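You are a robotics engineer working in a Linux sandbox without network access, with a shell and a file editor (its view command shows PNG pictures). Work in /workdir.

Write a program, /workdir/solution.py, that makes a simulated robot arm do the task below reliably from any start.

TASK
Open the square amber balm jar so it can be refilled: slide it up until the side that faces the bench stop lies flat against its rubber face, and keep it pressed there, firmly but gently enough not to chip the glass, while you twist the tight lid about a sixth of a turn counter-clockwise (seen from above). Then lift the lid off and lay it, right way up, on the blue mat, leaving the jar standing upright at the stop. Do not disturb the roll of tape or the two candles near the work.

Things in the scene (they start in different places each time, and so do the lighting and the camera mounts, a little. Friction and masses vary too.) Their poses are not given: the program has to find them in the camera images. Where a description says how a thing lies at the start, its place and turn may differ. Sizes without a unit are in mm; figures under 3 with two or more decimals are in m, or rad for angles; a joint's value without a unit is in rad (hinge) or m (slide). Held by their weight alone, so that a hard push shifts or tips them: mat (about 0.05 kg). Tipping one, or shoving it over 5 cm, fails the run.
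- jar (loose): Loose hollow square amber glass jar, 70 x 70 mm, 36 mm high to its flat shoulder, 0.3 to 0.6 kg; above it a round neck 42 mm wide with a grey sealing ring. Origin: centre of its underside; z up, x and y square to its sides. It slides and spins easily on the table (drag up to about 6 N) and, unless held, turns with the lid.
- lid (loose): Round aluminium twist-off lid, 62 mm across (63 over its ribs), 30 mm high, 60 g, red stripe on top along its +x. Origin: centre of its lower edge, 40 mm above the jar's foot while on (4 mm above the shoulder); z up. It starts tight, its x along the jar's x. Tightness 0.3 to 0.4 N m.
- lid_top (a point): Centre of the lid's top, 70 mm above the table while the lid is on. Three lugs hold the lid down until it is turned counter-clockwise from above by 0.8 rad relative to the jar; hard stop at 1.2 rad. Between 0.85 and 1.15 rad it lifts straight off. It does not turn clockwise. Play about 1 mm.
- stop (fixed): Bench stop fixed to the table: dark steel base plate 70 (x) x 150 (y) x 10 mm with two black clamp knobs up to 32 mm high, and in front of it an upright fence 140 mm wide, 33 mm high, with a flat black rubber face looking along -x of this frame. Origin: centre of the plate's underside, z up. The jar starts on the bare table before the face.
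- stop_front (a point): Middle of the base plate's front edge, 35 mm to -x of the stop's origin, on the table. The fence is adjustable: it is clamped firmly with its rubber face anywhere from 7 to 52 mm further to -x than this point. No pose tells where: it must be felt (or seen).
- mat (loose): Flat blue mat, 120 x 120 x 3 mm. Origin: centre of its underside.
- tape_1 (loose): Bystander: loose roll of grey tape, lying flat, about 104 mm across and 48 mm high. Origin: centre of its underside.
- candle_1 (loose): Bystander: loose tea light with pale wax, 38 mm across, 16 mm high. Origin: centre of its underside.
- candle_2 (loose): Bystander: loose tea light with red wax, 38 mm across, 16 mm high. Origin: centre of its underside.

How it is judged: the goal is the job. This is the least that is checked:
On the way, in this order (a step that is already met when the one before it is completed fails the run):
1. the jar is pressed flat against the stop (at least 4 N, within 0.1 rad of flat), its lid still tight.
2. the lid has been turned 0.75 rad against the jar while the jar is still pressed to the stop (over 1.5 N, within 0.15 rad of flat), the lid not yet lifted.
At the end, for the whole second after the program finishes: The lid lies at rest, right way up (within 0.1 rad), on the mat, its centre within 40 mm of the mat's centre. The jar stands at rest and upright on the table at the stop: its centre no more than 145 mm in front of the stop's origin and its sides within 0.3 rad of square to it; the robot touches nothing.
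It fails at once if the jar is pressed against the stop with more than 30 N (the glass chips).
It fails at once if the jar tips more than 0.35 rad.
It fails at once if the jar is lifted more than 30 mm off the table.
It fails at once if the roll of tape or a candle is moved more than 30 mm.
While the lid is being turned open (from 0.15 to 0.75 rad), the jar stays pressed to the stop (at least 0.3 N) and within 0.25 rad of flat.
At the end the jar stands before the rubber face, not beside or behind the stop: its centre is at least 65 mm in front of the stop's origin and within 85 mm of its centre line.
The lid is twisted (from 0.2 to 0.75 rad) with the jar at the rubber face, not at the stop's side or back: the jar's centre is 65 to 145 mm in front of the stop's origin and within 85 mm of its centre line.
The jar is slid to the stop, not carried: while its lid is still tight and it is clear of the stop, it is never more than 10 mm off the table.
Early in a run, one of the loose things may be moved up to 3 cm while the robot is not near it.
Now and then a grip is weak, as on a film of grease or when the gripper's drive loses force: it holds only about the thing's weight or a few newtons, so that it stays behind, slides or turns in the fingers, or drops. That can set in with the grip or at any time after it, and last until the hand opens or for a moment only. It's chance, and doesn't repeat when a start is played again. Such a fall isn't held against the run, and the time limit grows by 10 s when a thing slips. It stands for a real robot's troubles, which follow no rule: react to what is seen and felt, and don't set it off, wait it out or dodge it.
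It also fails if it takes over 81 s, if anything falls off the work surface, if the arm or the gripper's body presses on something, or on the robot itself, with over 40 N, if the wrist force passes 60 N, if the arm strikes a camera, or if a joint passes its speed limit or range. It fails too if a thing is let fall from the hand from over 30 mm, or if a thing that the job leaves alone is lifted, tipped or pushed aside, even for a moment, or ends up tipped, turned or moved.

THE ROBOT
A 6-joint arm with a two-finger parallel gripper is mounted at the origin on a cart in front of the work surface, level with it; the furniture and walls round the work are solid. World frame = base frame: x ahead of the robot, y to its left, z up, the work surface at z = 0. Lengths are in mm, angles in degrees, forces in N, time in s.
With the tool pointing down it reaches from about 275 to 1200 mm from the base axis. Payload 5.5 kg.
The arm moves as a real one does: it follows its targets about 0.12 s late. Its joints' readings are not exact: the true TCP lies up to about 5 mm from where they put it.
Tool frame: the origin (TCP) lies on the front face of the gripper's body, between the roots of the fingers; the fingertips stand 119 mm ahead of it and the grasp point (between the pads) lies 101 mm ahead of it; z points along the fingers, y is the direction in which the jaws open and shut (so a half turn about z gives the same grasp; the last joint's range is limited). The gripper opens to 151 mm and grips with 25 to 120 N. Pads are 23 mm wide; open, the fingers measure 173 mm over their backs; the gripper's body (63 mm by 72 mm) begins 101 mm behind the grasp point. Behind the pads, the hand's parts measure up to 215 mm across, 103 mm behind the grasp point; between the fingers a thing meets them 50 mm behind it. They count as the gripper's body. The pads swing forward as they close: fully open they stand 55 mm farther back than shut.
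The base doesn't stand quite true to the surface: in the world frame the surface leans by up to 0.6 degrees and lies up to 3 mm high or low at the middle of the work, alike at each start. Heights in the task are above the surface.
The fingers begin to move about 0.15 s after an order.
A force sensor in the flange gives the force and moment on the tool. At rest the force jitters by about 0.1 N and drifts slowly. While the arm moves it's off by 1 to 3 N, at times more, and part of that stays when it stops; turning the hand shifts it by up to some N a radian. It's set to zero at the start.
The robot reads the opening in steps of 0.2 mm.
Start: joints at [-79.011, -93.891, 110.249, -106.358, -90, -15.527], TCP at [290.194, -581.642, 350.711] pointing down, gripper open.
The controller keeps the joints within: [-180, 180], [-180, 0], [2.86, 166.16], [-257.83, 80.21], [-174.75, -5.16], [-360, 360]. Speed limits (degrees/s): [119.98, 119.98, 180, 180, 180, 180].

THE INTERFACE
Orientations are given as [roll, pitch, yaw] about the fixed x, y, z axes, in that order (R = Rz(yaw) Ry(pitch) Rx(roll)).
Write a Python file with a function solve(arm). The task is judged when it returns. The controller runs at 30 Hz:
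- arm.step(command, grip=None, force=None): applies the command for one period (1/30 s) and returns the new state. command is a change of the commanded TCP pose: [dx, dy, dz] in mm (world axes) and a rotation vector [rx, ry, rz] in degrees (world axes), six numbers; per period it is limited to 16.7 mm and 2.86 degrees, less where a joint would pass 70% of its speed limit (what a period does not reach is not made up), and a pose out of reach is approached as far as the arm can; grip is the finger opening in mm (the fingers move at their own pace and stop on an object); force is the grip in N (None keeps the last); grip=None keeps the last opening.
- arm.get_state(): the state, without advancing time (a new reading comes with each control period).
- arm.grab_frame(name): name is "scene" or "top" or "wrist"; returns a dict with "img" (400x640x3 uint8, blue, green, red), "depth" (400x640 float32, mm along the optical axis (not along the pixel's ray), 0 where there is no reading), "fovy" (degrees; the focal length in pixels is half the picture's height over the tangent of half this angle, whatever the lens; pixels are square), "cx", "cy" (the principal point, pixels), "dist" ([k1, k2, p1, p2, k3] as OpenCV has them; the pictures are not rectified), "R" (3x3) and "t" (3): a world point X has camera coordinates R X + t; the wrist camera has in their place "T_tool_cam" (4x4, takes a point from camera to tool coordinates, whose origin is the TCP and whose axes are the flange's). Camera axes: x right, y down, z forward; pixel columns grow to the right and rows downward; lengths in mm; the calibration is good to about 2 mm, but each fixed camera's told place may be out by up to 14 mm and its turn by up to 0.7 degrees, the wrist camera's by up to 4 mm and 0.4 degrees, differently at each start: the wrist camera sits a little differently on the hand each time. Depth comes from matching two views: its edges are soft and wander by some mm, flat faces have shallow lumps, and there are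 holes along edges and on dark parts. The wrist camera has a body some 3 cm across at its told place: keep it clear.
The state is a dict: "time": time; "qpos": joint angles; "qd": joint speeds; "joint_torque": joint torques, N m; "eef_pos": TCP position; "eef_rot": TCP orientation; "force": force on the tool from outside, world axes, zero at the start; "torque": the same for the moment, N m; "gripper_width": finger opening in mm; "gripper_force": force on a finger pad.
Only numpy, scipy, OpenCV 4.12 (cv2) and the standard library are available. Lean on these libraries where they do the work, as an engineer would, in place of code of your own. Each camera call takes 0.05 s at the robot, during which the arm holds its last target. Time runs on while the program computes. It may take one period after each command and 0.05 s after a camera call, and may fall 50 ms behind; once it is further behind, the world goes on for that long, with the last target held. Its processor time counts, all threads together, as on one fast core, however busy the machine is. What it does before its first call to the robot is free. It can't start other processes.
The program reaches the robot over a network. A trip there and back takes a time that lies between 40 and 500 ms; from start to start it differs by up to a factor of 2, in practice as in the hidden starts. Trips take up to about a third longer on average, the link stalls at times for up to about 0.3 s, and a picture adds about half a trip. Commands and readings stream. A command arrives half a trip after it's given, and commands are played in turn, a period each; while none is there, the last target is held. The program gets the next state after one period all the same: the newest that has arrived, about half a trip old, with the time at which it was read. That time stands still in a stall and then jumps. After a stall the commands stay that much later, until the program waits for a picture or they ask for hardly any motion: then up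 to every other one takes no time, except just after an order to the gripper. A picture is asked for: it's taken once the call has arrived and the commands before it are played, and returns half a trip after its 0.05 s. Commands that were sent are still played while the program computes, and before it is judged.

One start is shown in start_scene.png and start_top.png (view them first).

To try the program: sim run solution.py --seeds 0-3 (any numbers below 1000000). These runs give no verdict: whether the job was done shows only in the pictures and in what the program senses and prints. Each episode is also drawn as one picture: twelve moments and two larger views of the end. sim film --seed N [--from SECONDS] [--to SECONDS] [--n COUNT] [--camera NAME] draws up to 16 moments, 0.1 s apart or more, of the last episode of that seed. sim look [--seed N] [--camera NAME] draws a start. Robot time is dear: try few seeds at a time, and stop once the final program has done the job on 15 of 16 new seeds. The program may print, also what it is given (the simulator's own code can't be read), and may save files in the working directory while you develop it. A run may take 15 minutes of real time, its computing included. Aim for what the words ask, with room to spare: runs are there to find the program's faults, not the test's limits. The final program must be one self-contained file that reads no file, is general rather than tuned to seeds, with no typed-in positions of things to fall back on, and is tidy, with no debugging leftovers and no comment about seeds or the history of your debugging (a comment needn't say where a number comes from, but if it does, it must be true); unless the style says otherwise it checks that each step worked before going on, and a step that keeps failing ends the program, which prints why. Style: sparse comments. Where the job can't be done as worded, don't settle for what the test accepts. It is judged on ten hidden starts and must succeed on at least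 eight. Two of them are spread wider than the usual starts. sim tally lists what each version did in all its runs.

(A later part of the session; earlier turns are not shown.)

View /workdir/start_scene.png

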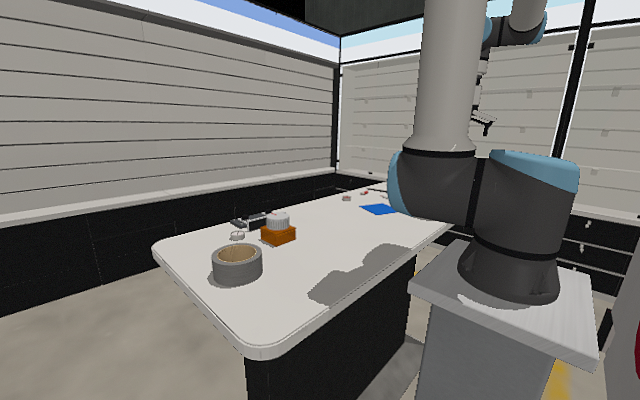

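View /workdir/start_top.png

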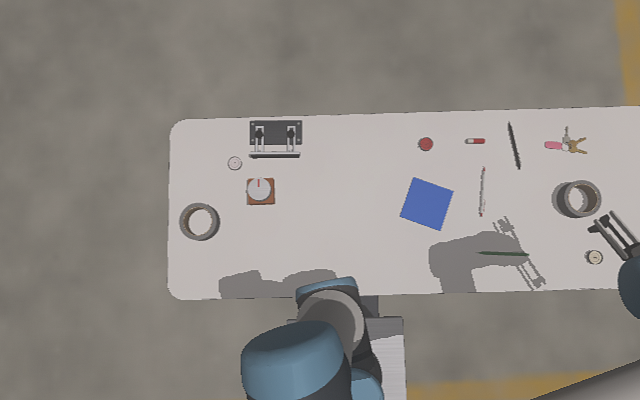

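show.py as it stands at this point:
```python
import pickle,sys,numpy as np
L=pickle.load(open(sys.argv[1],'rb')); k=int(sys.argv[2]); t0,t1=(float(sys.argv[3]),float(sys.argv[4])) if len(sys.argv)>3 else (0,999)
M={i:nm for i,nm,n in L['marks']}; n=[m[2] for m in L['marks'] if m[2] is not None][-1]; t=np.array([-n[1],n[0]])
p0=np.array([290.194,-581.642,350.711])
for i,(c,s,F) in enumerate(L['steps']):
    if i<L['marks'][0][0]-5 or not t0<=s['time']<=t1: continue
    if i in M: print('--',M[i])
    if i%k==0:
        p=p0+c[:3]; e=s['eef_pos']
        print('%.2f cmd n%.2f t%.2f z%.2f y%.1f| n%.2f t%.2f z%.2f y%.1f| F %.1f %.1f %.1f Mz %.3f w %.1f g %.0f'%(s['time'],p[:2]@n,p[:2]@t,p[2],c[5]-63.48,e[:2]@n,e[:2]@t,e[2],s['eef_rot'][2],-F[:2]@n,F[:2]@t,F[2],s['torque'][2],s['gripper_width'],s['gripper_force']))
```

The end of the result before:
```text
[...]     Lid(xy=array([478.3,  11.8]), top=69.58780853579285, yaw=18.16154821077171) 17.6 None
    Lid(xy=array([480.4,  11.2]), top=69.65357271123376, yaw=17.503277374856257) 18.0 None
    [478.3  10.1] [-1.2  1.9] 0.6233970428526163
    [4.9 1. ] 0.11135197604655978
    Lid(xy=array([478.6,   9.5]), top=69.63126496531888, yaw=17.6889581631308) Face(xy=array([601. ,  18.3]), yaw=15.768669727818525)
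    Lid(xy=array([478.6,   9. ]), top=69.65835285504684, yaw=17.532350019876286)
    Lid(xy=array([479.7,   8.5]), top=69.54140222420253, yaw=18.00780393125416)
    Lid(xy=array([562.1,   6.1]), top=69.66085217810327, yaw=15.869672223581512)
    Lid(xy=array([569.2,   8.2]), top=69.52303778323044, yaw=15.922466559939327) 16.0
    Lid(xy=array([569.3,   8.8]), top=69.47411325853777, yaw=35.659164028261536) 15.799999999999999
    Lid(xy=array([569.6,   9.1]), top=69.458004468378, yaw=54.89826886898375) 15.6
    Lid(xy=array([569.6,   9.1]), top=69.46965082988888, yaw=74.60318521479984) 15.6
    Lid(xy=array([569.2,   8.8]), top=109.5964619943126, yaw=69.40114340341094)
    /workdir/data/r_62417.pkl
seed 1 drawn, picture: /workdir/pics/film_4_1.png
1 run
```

```bash
cd /workdir; python3 show.py data/r_62417.pkl 5; cat > fr.py <<'E'
import pickle,sys,cv2,numpy as np
L=pickle.load(open(sys.argv[1],'rb')); I=[L['frames'][int(i)]['img'] for i in sys.argv[2:]]
if len(I)%2: I.append(I[0]*0)
cv2.imwrite('m.png',np.vstack([np.hstack(I[i:i+2]) for i in range(0,len(I),2)]))
E
python3 fr.py data/r_62417.pkl 4 5 8 9 11 12
```

View /workdir/m.png

```text
11.21 cmd n463.05 t-120.30 z160.97 y-102.3| n463.04 t-120.30 z160.97 y-102.3| F 1.3 4.8 0.2 Mz -0.029 w 85.1 g 0
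-- grip
11.38 cmd n463.05 t-120.30 z160.97 y-102.3| n463.05 t-120.30 z160.97 y-102.3| F 0.2 -0.1 -0.2 Mz -0.030 w 85.1 g 0
11.54 cmd n463.05 t-120.30 z160.97 y-102.3| n463.05 t-120.30 z160.98 y-102.3| F -0.1 -0.2 -0.0 Mz -0.032 w 81.2 g 0
11.71 cmd n463.05 t-120.30 z160.97 y-102.3| n463.37 t-120.52 z161.40 y-102.3| F 3.4 1.7 15.9 Mz -0.040 w 59.5 g 62
11.88 cmd n463.05 t-120.30 z160.97 y-102.3| n463.38 t-120.53 z161.45 y-102.3| F 1.7 0.8 8.4 Mz -0.038 w 59.5 g 62
12.04 cmd n463.05 t-120.30 z160.97 y-102.3| n463.39 t-120.53 z161.45 y-102.3| F 1.6 0.8 8.4 Mz -0.044 w 59.5 g 62
12.21 cmd n463.05 t-120.30 z160.97 y-102.3| n463.38 t-120.53 z161.45 y-102.3| F 1.8 1.0 8.2 Mz -0.042 w 59.5 g 62
12.38 cmd n463.05 t-120.30 z160.97 y-102.3| n463.39 t-120.53 z161.45 y-102.3| F 1.6 0.9 8.1 Mz -0.045 w 59.5 g 62
12.54 cmd n463.05 t-120.30 z160.97 y-102.3| n463.38 t-120.53 z161.45 y-102.3| F 1.5 0.9 8.2 Mz -0.042 w 59.5 g 62
12.71 cmd n463.05 t-120.30 z160.97 y-102.3| n463.39 t-120.53 z161.45 y-102.3| F 1.3 1.0 8.3 Mz -0.040 w 59.5 g 62
12.88 cmd n463.05 t-120.30 z160.97 y-102.3| n463.39 t-120.53 z161.45 y-102.3| F 1.4 1.1 8.1 Mz -0.043 w 59.5 g 62
13.04 cmd n463.05 t-120.30 z160.97 y-102.3| n463.39 t-120.53 z161.45 y-102.3| F 1.7 1.0 8.2 Mz -0.046 w 59.5 g 62
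-- slide
13.34 cmd n463.28 t-120.37 z160.97 y-102.3| n463.39 t-120.53 z161.44 y-102.3| F 1.5 0.9 8.4 Mz -0.046 w 59.5 g 62
13.51 cmd n465.74 t-121.16 z160.97 y-102.4| n463.70 t-120.60 z161.42 y-102.3| F 3.1 1.4 9.5 Mz -0.030 w 59.5 g 62
13.68 cmd n471.24 t-122.92 z160.97 y-102.5| n466.17 t-121.44 z161.41 y-102.4| F 3.2 0.8 8.6 Mz -0.035 w 59.5 g 62
13.84 cmd n477.53 t-124.94 z160.97 y-102.7| n471.38 t-123.09 z161.33 y-102.5| F 2.7 0.3 6.9 Mz -0.047 w 59.5 g 62
14.01 cmd n483.83 t-126.95 z160.97 y-102.8| n477.55 t-125.05 z161.29 y-102.7| F 2.5 0.6 6.8 Mz -0.039 w 59.5 g 62
14.18 cmd n490.13 t-128.97 z160.97 y-103.0| n483.82 t-127.05 z161.26 y-102.8| F 2.7 0.7 6.0 Mz -0.041 w 59.5 g 62
14.34 cmd n496.42 t-130.99 z160.97 y-103.1| n490.09 t-129.04 z161.22 y-103.0| F 2.5 0.6 5.2 Mz -0.048 w 59.5 g 63
14.51 cmd n502.72 t-133.00 z160.97 y-103.3| n496.36 t-131.03 z161.17 y-103.1| F 2.5 1.2 4.1 Mz -0.046 w 59.5 g 63
14.68 cmd n509.02 t-135.02 z160.97 y-103.4| n502.63 t-133.03 z161.14 y-103.3| F 2.2 0.9 4.2 Mz -0.046 w 59.5 g 63
14.84 cmd n515.32 t-137.04 z160.97 y-103.6| n508.92 t-135.04 z161.14 y-103.4| F 2.1 0.3 3.4 Mz -0.044 w 59.5 g 63
15.01 cmd n521.61 t-139.05 z160.97 y-103.7| n515.20 t-137.04 z161.10 y-103.6| F 2.0 0.1 3.3 Mz -0.034 w 59.5 g 63
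15.18 cmd n527.91 t-141.07 z160.97 y-103.9| n521.47 t-139.04 z161.06 y-103.7| F 2.1 0.1 2.7 Mz -0.038 w 59.5 g 63
15.34 cmd n534.20 t-143.08 z160.97 y-104.0| n527.74 t-141.04 z161.03 y-103.9| F 1.9 0.7 1.3 Mz -0.037 w 59.5 g 63
15.51 cmd n539.70 t-144.85 z160.97 y-104.2| n533.98 t-143.02 z160.99 y-104.0| F 1.8 -0.1 1.3 Mz -0.036 w 59.5 g 63
15.68 cmd n542.17 t-145.63 z160.97 y-104.2| n539.31 t-144.73 z160.96 y-104.2| F 1.8 0.2 0.2 Mz -0.040 w 59.5 g 64
15.84 cmd n542.39 t-145.71 z160.97 y-104.2| n541.86 t-145.54 z160.94 y-104.2| F 1.1 0.6 0.1 Mz -0.048 w 59.5 g 64
16.01 cmd n542.39 t-145.71 z160.97 y-104.2| n542.30 t-145.67 z160.93 y-104.2| F 1.7 0.4 0.3 Mz -0.046 w 59.5 g 64
-- approach
16.31 cmd n542.59 t-145.71 z160.97 y-104.2| n542.33 t-145.68 z160.93 y-104.2| F 1.9 0.3 0.4 Mz -0.052 w 59.5 g 64
16.48 cmd n542.84 t-145.71 z160.97 y-104.2| n542.52 t-145.69 z160.93 y-104.2| F 1.9 0.1 0.2 Mz -0.042 w 59.5 g 64
16.64 cmd n543.09 t-145.71 z160.97 y-104.2| n542.77 t-145.69 z160.93 y-104.2| F 2.0 0.1 0.2 Mz -0.047 w 59.5 g 64
16.81 cmd n543.34 t-145.71 z160.97 y-104.2| n543.02 t-145.69 z160.93 y-104.2| F 1.9 -0.1 0.2 Mz -0.045 w 59.5 g 64
16.98 cmd n543.59 t-145.71 z160.97 y-104.2| n543.27 t-145.69 z160.93 y-104.2| F 1.9 0.2 0.5 Mz -0.050 w 59.5 g 64
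17.14 cmd n543.84 t-145.71 z160.97 y-104.2| n543.51 t-145.69 z160.92 y-104.2| F 2.0 -0.0 0.4 Mz -0.054 w 59.5 g 64
17.31 cmd n544.09 t-145.71 z160.97 y-104.2| n543.76 t-145.69 z160.92 y-104.2| F 2.0 0.3 0.5 Mz -0.047 w 59.5 g 64
17.48 cmd n544.34 t-145.71 z160.97 y-104.2| n544.01 t-145.69 z160.92 y-104.2| F 1.7 0.0 0.2 Mz -0.055 w 59.5 g 64
17.64 cmd n544.59 t-145.71 z160.97 y-104.2| n544.26 t-145.69 z160.92 y-104.2| F 1.9 0.2 0.2 Mz -0.046 w 59.5 g 64
17.81 cmd n544.84 t-145.71 z160.97 y-104.2| n544.51 t-145.69 z160.92 y-104.2| F 1.7 0.2 0.1 Mz -0.043 w 59.5 g 64
17.98 cmd n545.09 t-145.71 z160.97 y-104.2| n544.76 t-145.69 z160.92 y-104.2| F 1.6 0.2 0.3 Mz -0.052 w 59.5 g 64
18.14 cmd n545.34 t-145.71 z160.97 y-104.2| n545.01 t-145.69 z160.92 y-104.2| F 1.4 0.2 0.1 Mz -0.045 w 59.5 g 64
18.31 cmd n545.59 t-145.71 z160.97 y-104.2| n545.26 t-145.69 z160.92 y-104.2| F 1.4 -0.2 0.1 Mz -0.041 w 59.5 g 64
18.48 cmd n545.84 t-145.71 z160.97 y-104.2| n545.50 t-145.69 z160.91 y-104.2| F 1.7 0.1 0.5 Mz -0.046 w 59.5 g 64
18.64 cmd n546.09 t-145.71 z160.97 y-104.2| n545.76 t-145.69 z160.92 y-104.2| F 1.6 0.0 -0.1 Mz -0.050 w 59.5 g 64
18.81 cmd n546.34 t-145.71 z160.97 y-104.2| n546.00 t-145.68 z160.91 y-104.2| F 1.7 -0.3 -0.1 Mz -0.043 w 59.5 g 64
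18.98 cmd n546.59 t-145.71 z160.97 y-104.2| n546.26 t-145.69 z160.91 y-104.2| F 1.6 -0.5 0.1 Mz -0.037 w 59.5 g 64
19.14 cmd n546.84 t-145.71 z160.97 y-104.2| n546.50 t-145.68 z160.91 y-104.2| F 1.9 -0.6 -0.1 Mz -0.043 w 59.5 g 64
19.31 cmd n547.09 t-145.71 z160.97 y-104.2| n546.75 t-145.69 z160.91 y-104.2| F 1.5 -0.5 -0.2 Mz -0.036 w 59.5 g 64
19.48 cmd n547.34 t-145.71 z160.97 y-104.2| n547.00 t-145.68 z160.91 y-104.2| F 1.3 -0.3 -0.4 Mz -0.035 w 59.5 g 64
19.64 cmd n547.59 t-145.71 z160.97 y-104.2| n547.25 t-145.68 z160.91 y-104.2| F 1.6 -0.5 -0.1 Mz -0.041 w 59.5 g 64
19.81 cmd n547.84 t-145.71 z160.97 y-104.2| n547.50 t-145.68 z160.91 y-104.2| F 1.6 -0.6 -0.5 Mz -0.038 w 59.5 g 64
19.98 cmd n548.09 t-145.71 z160.97 y-104.2| n547.75 t-145.68 z160.90 y-104.2| F 1.6 -0.4 -0.4 Mz -0.038 w 59.5 g 64
20.14 cmd n548.34 t-145.71 z160.97 y-104.2| n548.00 t-145.68 z160.90 y-104.2| F 1.5 -0.4 -0.3 Mz -0.039 w 59.5 g 64
20.31 cmd n548.59 t-145.71 z160.97 y-104.2| n548.25 t-145.68 z160.91 y-104.2| F 1.6 -0.1 -0.2 Mz -0.038 w 59.5 g 64
20.48 cmd n548.84 t-145.71 z160.97 y-104.2| n548.50 t-145.68 z160.90 y-104.2| F 1.4 -0.3 -0.5 Mz -0.032 w 59.5 g 64
20.64 cmd n549.09 t-145.71 z160.97 y-104.2| n548.73 t-145.67 z160.89 y-104.2| F 1.8 -0.4 -0.4 Mz -0.041 w 59.5 g 64
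20.81 cmd n549.34 t-145.71 z160.97 y-104.2| n548.89 t-145.65 z160.85 y-104.2| F 3.7 0.1 1.6 Mz -0.074 w 59.5 g 64
20.98 cmd n549.59 t-145.71 z160.97 y-104.2| n549.04 t-145.62 z160.82 y-104.2| F 5.5 0.6 3.1 Mz -0.102 w 59.5 g 64
21.14 cmd n549.84 t-145.71 z160.97 y-104.2| n549.19 t-145.58 z160.79 y-104.2| F 7.6 0.9 5.1 Mz -0.141 w 59.5 g 64
21.31 cmd n550.09 t-145.71 z160.97 y-104.2| n549.34 t-145.56 z160.76 y-104.2| F 9.2 1.7 7.1 Mz -0.177 w 59.5 g 64
21.48 cmd n550.34 t-145.71 z160.97 y-104.2| n549.49 t-145.53 z160.72 y-104.2| F 11.7 2.2 9.0 Mz -0.196 w 59.5 g 65
21.64 cmd n550.59 t-145.71 z160.97 y-104.2| n549.65 t-145.51 z160.71 y-104.2| F 13.7 2.7 11.6 Mz -0.230 w 59.5 g 65
-- hold
21.81 cmd n550.64 t-145.71 z160.97 y-104.2| n549.79 t-145.49 z160.68 y-104.2| F 15.6 3.1 13.3 Mz -0.250 w 59.5 g 65
21.98 cmd n550.64 t-145.71 z160.97 y-104.2| n549.82 t-145.47 z160.68 y-104.2| F 16.3 3.2 14.0 Mz -0.246 w 59.5 g 65
22.14 cmd n550.64 t-145.71 z160.97 y-104.2| n549.82 t-145.47 z160.68 y-104.2| F 16.2 3.5 13.9 Mz -0.249 w 59.5 g 65
22.31 cmd n550.64 t-145.71 z160.97 y-104.2| n549.82 t-145.48 z160.68 y-104.2| F 16.1 3.2 14.2 Mz -0.250 w 59.5 g 65
22.48 cmd n550.64 t-145.71 z160.97 y-104.2| n549.82 t-145.48 z160.68 y-104.2| F 16.1 3.3 14.0 Mz -0.253 w 59.5 g 65
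22.64 cmd n550.64 t-145.71 z160.97 y-104.2| n549.82 t-145.48 z160.68 y-104.2| F 16.2 3.4 14.1 Mz -0.249 w 59.5 g 65
22.81 cmd n550.64 t-145.71 z160.97 y-104.2| n549.82 t-145.48 z160.68 y-104.2| F 16.1 3.5 13.9 Mz -0.246 w 59.5 g 65
-- twist
23.11 cmd n550.64 t-145.71 z160.97 y-104.2| n549.82 t-145.48 z160.68 y-104.2| F 16.1 3.7 14.3 Mz -0.247 w 59.5 g 65
23.27 cmd n550.64 t-145.71 z160.97 y-103.8| n549.82 t-145.48 z160.68 y-104.2| F 16.3 3.3 14.1 Mz -0.269 w 59.5 g 65
23.44 cmd n550.64 t-145.71 z160.97 y-102.4| n549.82 t-145.46 z160.67 y-103.8| F 16.2 3.6 14.0 Mz -0.345 w 59.5 g 65
23.61 cmd n550.64 t-145.71 z160.97 y-100.4| n549.82 t-145.45 z160.67 y-102.4| F 16.1 4.1 14.0 Mz -0.342 w 59.5 g 65
23.77 cmd n550.64 t-145.71 z160.97 y-98.5| n549.82 t-145.43 z160.67 y-100.5| F 16.3 4.0 13.9 Mz -0.342 w 59.5 g 65
23.94 cmd n550.64 t-145.71 z160.97 y-96.5| n549.82 t-145.42 z160.66 y-98.5| F 16.3 4.7 14.1 Mz -0.339 w 59.5 g 65
24.11 cmd n550.64 t-145.71 z160.97 y-94.5| n549.82 t-145.40 z160.66 y-96.5| F 16.6 4.8 14.2 Mz -0.343 w 59.5 g 65
24.27 cmd n550.64 t-145.71 z160.97 y-92.5| n549.81 t-145.38 z160.65 y-94.5| F 16.5 4.9 14.9 Mz -0.337 w 59.5 g 65
24.44 cmd n550.64 t-145.71 z160.97 y-90.5| n549.79 t-145.36 z160.64 y-92.5| F 16.6 5.6 14.6 Mz -0.342 w 59.5 g 65
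24.61 cmd n550.64 t-145.71 z160.97 y-88.5| n549.79 t-145.34 z160.64 y-90.6| F 16.9 5.5 15.0 Mz -0.337 w 59.5 g 65
24.77 cmd n550.64 t-145.71 z160.97 y-86.5| n549.78 t-145.32 z160.63 y-88.6| F 16.5 6.0 15.4 Mz -0.335 w 59.5 g 65
24.94 cmd n550.64 t-145.71 z160.97 y-85.1| n549.77 t-145.30 z160.63 y-86.6| F 17.0 5.9 15.4 Mz -0.329 w 59.5 g 65
25.11 cmd n550.64 t-145.71 z160.97 y-84.7| n549.77 t-145.29 z160.63 y-85.3| F 16.9 6.2 16.1 Mz -0.321 w 59.5 g 65
25.27 cmd n550.64 t-145.71 z160.97 y-84.7| n549.77 t-145.29 z160.63 y-84.8| F 17.1 6.4 16.2 Mz -0.328 w 59.5 g 65
25.44 cmd n550.64 t-145.71 z160.97 y-84.7| n549.77 t-145.29 z160.63 y-84.7| F 17.1 6.5 15.9 Mz -0.325 w 59.5 g 65
25.61 cmd n550.64 t-145.71 z160.97 y-84.7| n549.77 t-145.28 z160.63 y-84.7| F 17.2 6.6 16.1 Mz -0.326 w 59.5 g 65
25.77 cmd n550.64 t-145.71 z160.97 y-84.7| n549.77 t-145.29 z160.63 y-84.7| F 17.2 6.5 16.2 Mz -0.324 w 59.5 g 65
25.94 cmd n550.64 t-145.71 z160.97 y-84.7| n549.77 t-145.29 z160.63 y-84.7| F 17.1 6.5 16.0 Mz -0.326 w 59.5 g 65
26.11 cmd n550.64 t-145.71 z160.97 y-84.7| n549.77 t-145.29 z160.63 y-84.7| F 17.0 6.5 16.2 Mz -0.327 w 59.5 g 65
26.27 cmd n550.64 t-145.71 z160.97 y-84.7| n549.77 t-145.29 z160.63 y-84.7| F 16.9 6.5 16.0 Mz -0.320 w 59.5 g 65
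26.44 cmd n550.64 t-145.71 z160.97 y-84.7| n549.77 t-145.28 z160.63 y-84.7| F 17.1 6.6 16.1 Mz -0.329 w 59.5 g 65
26.61 cmd n550.64 t-145.71 z160.97 y-84.7| n549.77 t-145.29 z160.63 y-84.7| F 17.1 6.5 16.2 Mz -0.317 w 59.5 g 65
26.77 cmd n550.64 t-145.71 z160.97 y-84.7| n549.76 t-145.29 z160.63 y-84.7| F 17.0 6.3 15.9 Mz -0.320 w 59.5 g 65
26.94 cmd n550.64 t-145.71 z160.97 y-84.7| n549.77 t-145.29 z160.63 y-84.7| F 17.1 6.4 16.1 Mz -0.331 w 59.5 g 65
27.11 cmd n550.64 t-145.71 z160.97 y-84.7| n549.77 t-145.29 z160.63 y-84.7| F 16.9 6.8 16.0 Mz -0.322 w 59.5 g 65
27.27 cmd n550.64 t-145.71 z160.97 y-84.7| n549.76 t-145.29 z160.63 y-84.7| F 17.0 6.8 16.2 Mz -0.324 w 59.5 g 65
-- twist
27.57 cmd n550.64 t-145.71 z160.97 y-84.7| n549.77 t-145.29 z160.63 y-84.7| F 16.7 6.6 16.0 Mz -0.328 w 59.5 g 65
27.74 cmd n550.64 t-145.71 z160.97 y-84.5| n549.77 t-145.29 z160.63 y-84.7| F 16.9 6.5 16.0 Mz -0.324 w 59.5 g 65
27.91 cmd n550.64 t-145.71 z160.97 y-83.3| n549.76 t-145.28 z160.63 y-84.4| F 17.3 6.7 15.7 Mz -0.319 w 59.5 g 65
28.07 cmd n550.64 t-145.71 z160.97 y-81.3| n549.76 t-145.28 z160.63 y-83.2| F 17.2 6.6 16.2 Mz -0.320 w 59.5 g 65
28.24 cmd n550.64 t-145.71 z160.97 y-79.4| n549.75 t-145.27 z160.62 y-81.4| F 17.1 6.9 16.3 Mz -0.328 w 59.5 g 65
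28.41 cmd n550.64 t-145.71 z160.97 y-77.4| n549.74 t-145.25 z160.62 y-79.4| F 17.8 6.5 16.5 Mz -0.320 w 59.5 g 65
28.57 cmd n550.64 t-145.71 z160.97 y-75.4| n549.73 t-145.25 z160.62 y-77.4| F 18.3 6.4 17.1 Mz -0.327 w 59.5 g 65
28.74 cmd n550.64 t-145.71 z160.97 y-73.4| n549.71 t-145.23 z160.61 y-75.4| F 18.6 7.3 17.0 Mz -0.320 w 59.5 g 65
28.91 cmd n550.64 t-145.71 z160.97 y-71.4| n549.70 t-145.21 z160.60 y-73.4| F 18.7 7.8 17.8 Mz -0.318 w 59.5 g 65
29.07 cmd n550.64 t-145.71 z160.97 y-69.4| n549.69 t-145.21 z160.60 y-71.5| F 18.6 7.7 17.9 Mz -0.322 w 59.5 g 65
29.24 cmd n550.64 t-145.71 z160.97 y-67.4| n549.67 t-145.19 z160.59 y-69.5| F 19.2 8.1 18.1 Mz -0.326 w 59.5 g 65
29.41 cmd n550.64 t-145.71 z160.97 y-65.8| n549.67 t-145.25 z160.59 y-67.5| F 19.1 7.5 17.8 Mz -0.315 w 59.5 g 65
29.57 cmd n550.64 t-145.71 z160.97 y-65.3| n549.66 t-145.24 z160.59 y-66.0| F 19.0 7.0 18.0 Mz -0.305 w 59.5 g 65
29.74 cmd n550.64 t-145.71 z160.97 y-65.2| n549.66 t-145.23 z160.59 y-65.3| F 19.0 7.1 18.2 Mz -0.313 w 59.5 g 65
29.91 cmd n550.64 t-145.71 z160.97 y-65.2| n549.66 t-145.23 z160.59 y-65.2| F 19.4 7.1 17.7 Mz -0.309 w 59.5 g 65
30.07 cmd n550.64 t-145.71 z160.97 y-65.2| n549.66 t-145.23 z160.58 y-65.2| F 19.2 7.1 17.9 Mz -0.311 w 59.5 g 65
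30.24 cmd n550.64 t-145.71 z160.97 y-65.2| n549.66 t-145.23 z160.59 y-65.2| F 19.4 7.2 17.8 Mz -0.310 w 59.5 g 65
30.41 cmd n550.64 t-145.71 z160.97 y-65.2| n549.66 t-145.23 z160.59 y-65.2| F 19.2 7.1 18.1 Mz -0.310 w 59.5 g 65
30.57 cmd n550.64 t-145.71 z160.97 y-65.2| n549.66 t-145.23 z160.59 y-65.2| F 19.3 7.0 18.0 Mz -0.311 w 59.5 g 65
30.74 cmd n550.64 t-145.71 z160.97 y-65.2| n549.66 t-145.23 z160.58 y-65.2| F 19.4 7.2 18.1 Mz -0.310 w 59.5 g 65
30.91 cmd n550.64 t-145.71 z160.97 y-65.2| n549.66 t-145.23 z160.58 y-65.2| F 19.3 7.2 18.0 Mz -0.315 w 59.5 g 65
31.07 cmd n550.64 t-145.71 z160.97 y-65.2| n549.66 t-145.23 z160.58 y-65.2| F 19.6 7.1 17.9 Mz -0.310 w 59.5 g 65
31.24 cmd n550.64 t-145.71 z160.97 y-65.2| n549.66 t-145.23 z160.58 y-65.2| F 19.3 7.3 17.9 Mz -0.313 w 59.5 g 65
31.41 cmd n550.64 t-145.71 z160.97 y-65.2| n549.66 t-145.23 z160.59 y-65.2| F 19.4 7.0 17.7 Mz -0.308 w 59.5 g 65
31.57 cmd n550.64 t-145.71 z160.97 y-65.2| n549.66 t-145.23 z160.59 y-65.2| F 19.2 7.2 17.9 Mz -0.314 w 59.5 g 65
31.74 cmd n550.64 t-145.71 z160.97 y-65.2| n549.66 t-145.23 z160.59 y-65.2| F 19.2 7.2 17.7 Mz -0.313 w 59.5 g 65
32.05 cmd n550.64 t-145.71 z160.97 y-65.2| n549.66 t-145.23 z160.58 y-65.2| F 19.5 7.3 18.0 Mz -0.301 w 59.5 g 65
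-- twist
32.22 cmd n550.64 t-145.71 z160.97 y-65.1| n549.66 t-145.23 z160.59 y-65.2| F 19.3 7.2 18.0 Mz -0.310 w 59.5 g 65
32.38 cmd n550.64 t-145.71 z160.97 y-64.1| n549.66 t-145.23 z160.58 y-65.0| F 19.6 7.3 18.1 Mz -0.308 w 59.5 g 65
32.55 cmd n550.64 t-145.71 z160.97 y-62.2| n549.65 t-145.22 z160.58 y-64.0| F 19.7 7.5 18.2 Mz -0.316 w 59.5 g 65
32.72 cmd n550.64 t-145.71 z160.97 y-60.3| n549.66 t-145.33 z160.60 y-62.3| F 19.3 5.7 17.2 Mz -0.312 w 59.5 g 65
32.88 cmd n550.64 t-145.71 z160.97 y-58.3| n549.66 t-145.33 z160.60 y-60.3| F 19.3 5.6 17.4 Mz -0.305 w 59.5 g 65
33.05 cmd n550.64 t-145.71 z160.97 y-56.3| n549.66 t-145.32 z160.60 y-58.3| F 19.9 5.9 17.9 Mz -0.305 w 59.5 g 65
33.22 cmd n550.64 t-145.71 z160.97 y-54.3| n549.67 t-145.39 z160.62 y-56.3| F 19.2 4.7 17.4 Mz -0.293 w 59.5 g 65
33.38 cmd n550.64 t-145.71 z160.97 y-52.3| n549.66 t-145.40 z160.62 y-54.3| F 19.6 4.9 16.8 Mz -0.296 w 59.5 g 65
33.55 cmd n550.64 t-145.71 z160.97 y-50.3| n549.65 t-145.40 z160.62 y-52.4| F 19.9 5.0 17.0 Mz -0.294 w 59.5 g 65
33.72 cmd n550.64 t-145.71 z160.97 y-48.3| n549.64 t-145.38 z160.61 y-50.4| F 19.7 5.1 17.7 Mz -0.289 w 59.5 g 65
33.88 cmd n550.64 t-145.71 z160.97 y-46.6| n549.64 t-145.44 z160.63 y-48.4| F 19.5 4.1 17.1 Mz -0.301 w 59.5 g 65
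34.05 cmd n550.64 t-145.71 z160.97 y-45.8| n549.64 t-145.44 z160.63 y-46.7| F 20.1 4.0 17.0 Mz -0.284 w 59.5 g 65
34.22 cmd n550.64 t-145.71 z160.97 y-45.7| n549.63 t-145.44 z160.62 y-45.9| F 19.9 4.3 17.5 Mz -0.286 w 59.5 g 65
34.38 cmd n550.64 t-145.71 z160.97 y-45.7| n549.63 t-145.43 z160.62 y-45.8| F 19.9 3.9 17.5 Mz -0.281 w 59.5 g 65
34.55 cmd n550.64 t-145.71 z160.97 y-45.7| n549.63 t-145.43 z160.62 y-45.7| F 20.1 4.4 17.8 Mz -0.291 w 59.5 g 65
34.72 cmd n550.64 t-145.71 z160.97 y-45.7| n549.63 t-145.44 z160.63 y-45.7| F 20.1 4.3 17.5 Mz -0.290 w 59.5 g 65
34.88 cmd n550.64 t-145.71 z160.97 y-45.7| n549.63 t-145.44 z160.62 y-45.7| F 20.1 4.3 17.7 Mz -0.289 w 59.5 g 65
35.05 cmd n550.64 t-145.71 z160.97 y-45.7| n549.63 t-145.43 z160.62 y-45.7| F 19.9 4.2 17.7 Mz -0.288 w 59.5 g 65
35.22 cmd n550.64 t-145.71 z160.97 y-45.7| n549.63 t-145.44 z160.62 y-45.7| F 20.3 4.2 17.7 Mz -0.285 w 59.5 g 65
35.38 cmd n550.64 t-145.71 z160.97 y-45.7| n549.63 t-145.44 z160.62 y-45.7| F 20.0 4.2 17.5 Mz -0.284 w 59.5 g 65
35.55 cmd n550.64 t-145.71 z160.97 y-45.7| n549.63 t-145.44 z160.62 y-45.7| F 20.4 4.2 17.5 Mz -0.286 w 59.5 g 65
35.72 cmd n550.64 t-145.71 z160.97 y-45.7| n549.63 t-145.44 z160.62 y-45.7| F 20.4 4.3 17.9 Mz -0.288 w 59.5 g 65
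35.88 cmd n550.64 t-145.71 z160.97 y-45.7| n549.63 t-145.44 z160.62 y-45.7| F 20.1 4.4 17.5 Mz -0.286 w 59.5 g 65
36.05 cmd n550.64 t-145.71 z160.97 y-45.7| n549.63 t-145.44 z160.62 y-45.7| F 20.1 4.3 17.7 Mz -0.281 w 59.5 g 65
36.22 cmd n550.64 t-145.71 z160.97 y-45.7| n549.63 t-145.44 z160.62 y-45.7| F 20.2 4.4 18.2 Mz -0.281 w 59.5 g 65
36.38 cmd n550.64 t-145.71 z160.97 y-45.7| n549.63 t-145.43 z160.63 y-45.7| F 20.3 4.3 17.7 Mz -0.287 w 59.5 g 65
-- relax
36.68 cmd n550.44 t-145.71 z160.97 y-45.7| n549.62 t-145.44 z160.63 y-45.7| F 20.0 4.4 17.5 Mz -0.290 w 59.5 g 65
36.85 cmd n550.19 t-145.71 z160.97 y-45.7| n549.51 t-145.50 z160.65 y-45.7| F 18.3 3.4 15.6 Mz -0.259 w 59.5 g 65
37.02 cmd n549.94 t-145.71 z160.97 y-45.7| n549.38 t-145.52 z160.68 y-45.7| F 15.9 2.7 13.3 Mz -0.215 w 59.5 g 65
37.18 cmd n549.69 t-145.71 z160.97 y-45.7| n549.24 t-145.55 z160.71 y-45.7| F 13.3 2.0 10.9 Mz -0.186 w 59.5 g 65
37.35 cmd n549.44 t-145.71 z160.97 y-45.7| n549.10 t-145.57 z160.73 y-45.7| F 11.4 1.7 8.7 Mz -0.157 w 59.5 g 64
37.52 cmd n549.19 t-145.71 z160.97 y-45.7| n548.95 t-145.60 z160.76 y-45.7| F 8.7 0.8 6.3 Mz -0.133 w 59.5 g 64
37.68 cmd n548.94 t-145.71 z160.97 y-45.7| n548.80 t-145.61 z160.78 y-45.7| F 6.6 0.4 4.1 Mz -0.112 w 59.5 g 64
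37.85 cmd n548.69 t-145.71 z160.97 y-45.7| n548.66 t-145.62 z160.80 y-45.7| F 4.5 0.3 2.0 Mz -0.095 w 59.5 g 64
-- lift
38.02 cmd n548.64 t-145.71 z161.09 y-45.7| n548.52 t-145.63 z160.84 y-45.7| F 2.5 0.2 0.7 Mz -0.056 w 59.5 g 64
38.18 cmd n548.64 t-145.71 z162.37 y-45.7| n548.46 t-145.62 z161.00 y-45.7| F 1.6 0.3 -0.4 Mz -0.009 w 59.5 g 64
38.35 cmd n548.64 t-145.71 z165.24 y-45.7| n548.42 t-145.59 z162.25 y-45.7| F 1.9 -0.2 -1.4 Mz -0.006 w 59.5 g 64
38.52 cmd n548.64 t-145.71 z168.51 y-45.7| n548.45 t-145.60 z165.01 y-45.7| F 1.3 -0.0 -1.3 Mz 0.007 w 59.5 g 64
38.68 cmd n548.64 t-145.71 z171.79 y-45.7| n548.51 t-145.60 z168.28 y-45.7| F 0.5 0.8 -1.2 Mz 0.029 w 59.5 g 64
38.85 cmd n548.64 t-145.71 z175.07 y-45.7| n548.48 t-145.61 z171.53 y-45.7| F 1.4 -0.1 -0.9 Mz 0.026 w 59.5 g 64
39.02 cmd n548.64 t-145.71 z178.35 y-45.7| n548.36 t-145.57 z174.71 y-45.7| F 2.4 0.2 -2.0 Mz 0.019 w 59.5 g 64
39.18 cmd n548.64 t-145.71 z181.63 y-45.7| n548.30 t-145.51 z177.91 y-45.7| F 2.5 0.8 -2.1 Mz 0.013 w 59.5 g 64
39.35 cmd n548.64 t-145.71 z184.91 y-45.7| n548.38 t-145.56 z181.27 y-45.7| F 2.2 0.4 -2.1 Mz 0.024 w 59.5 g 64
39.52 cmd n548.64 t-145.71 z188.18 y-45.7| n548.61 t-145.68 z184.77 y-45.7| F 0.5 0.2 -1.2 Mz 0.028 w 59.5 g 64
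39.68 cmd n548.64 t-145.71 z191.46 y-45.7| n548.61 t-145.68 z188.05 y-45.7| F -0.0 -0.2 -1.2 Mz 0.019 w 59.5 g 64
39.85 cmd n548.64 t-145.71 z194.74 y-45.7| n548.61 t-145.69 z191.33 y-45.7| F 0.8 0.2 -1.1 Mz 0.017 w 59.5 g 64
40.02 cmd n548.64 t-145.71 z197.97 y-45.7| n548.65 t-145.71 z194.20 y-45.7| F 0.6 -0.3 -1.0 Mz 0.025 w 59.5 g 64
40.18 cmd n548.64 t-145.71 z200.30 y-45.7| n548.59 t-145.67 z196.32 y-45.7| F 0.4 0.1 -1.2 Mz 0.021 w 59.5 g 64
40.35 cmd n548.64 t-145.71 z200.96 y-45.7| n548.62 t-145.69 z199.13 y-45.7| F 0.6 -0.2 -1.0 Mz 0.033 w 59.5 g 64
40.52 cmd n548.64 t-145.71 z200.97 y-45.7| n548.64 t-145.70 z200.65 y-45.7| F 0.4 -0.1 -1.0 Mz 0.015 w 59.5 g 64
```

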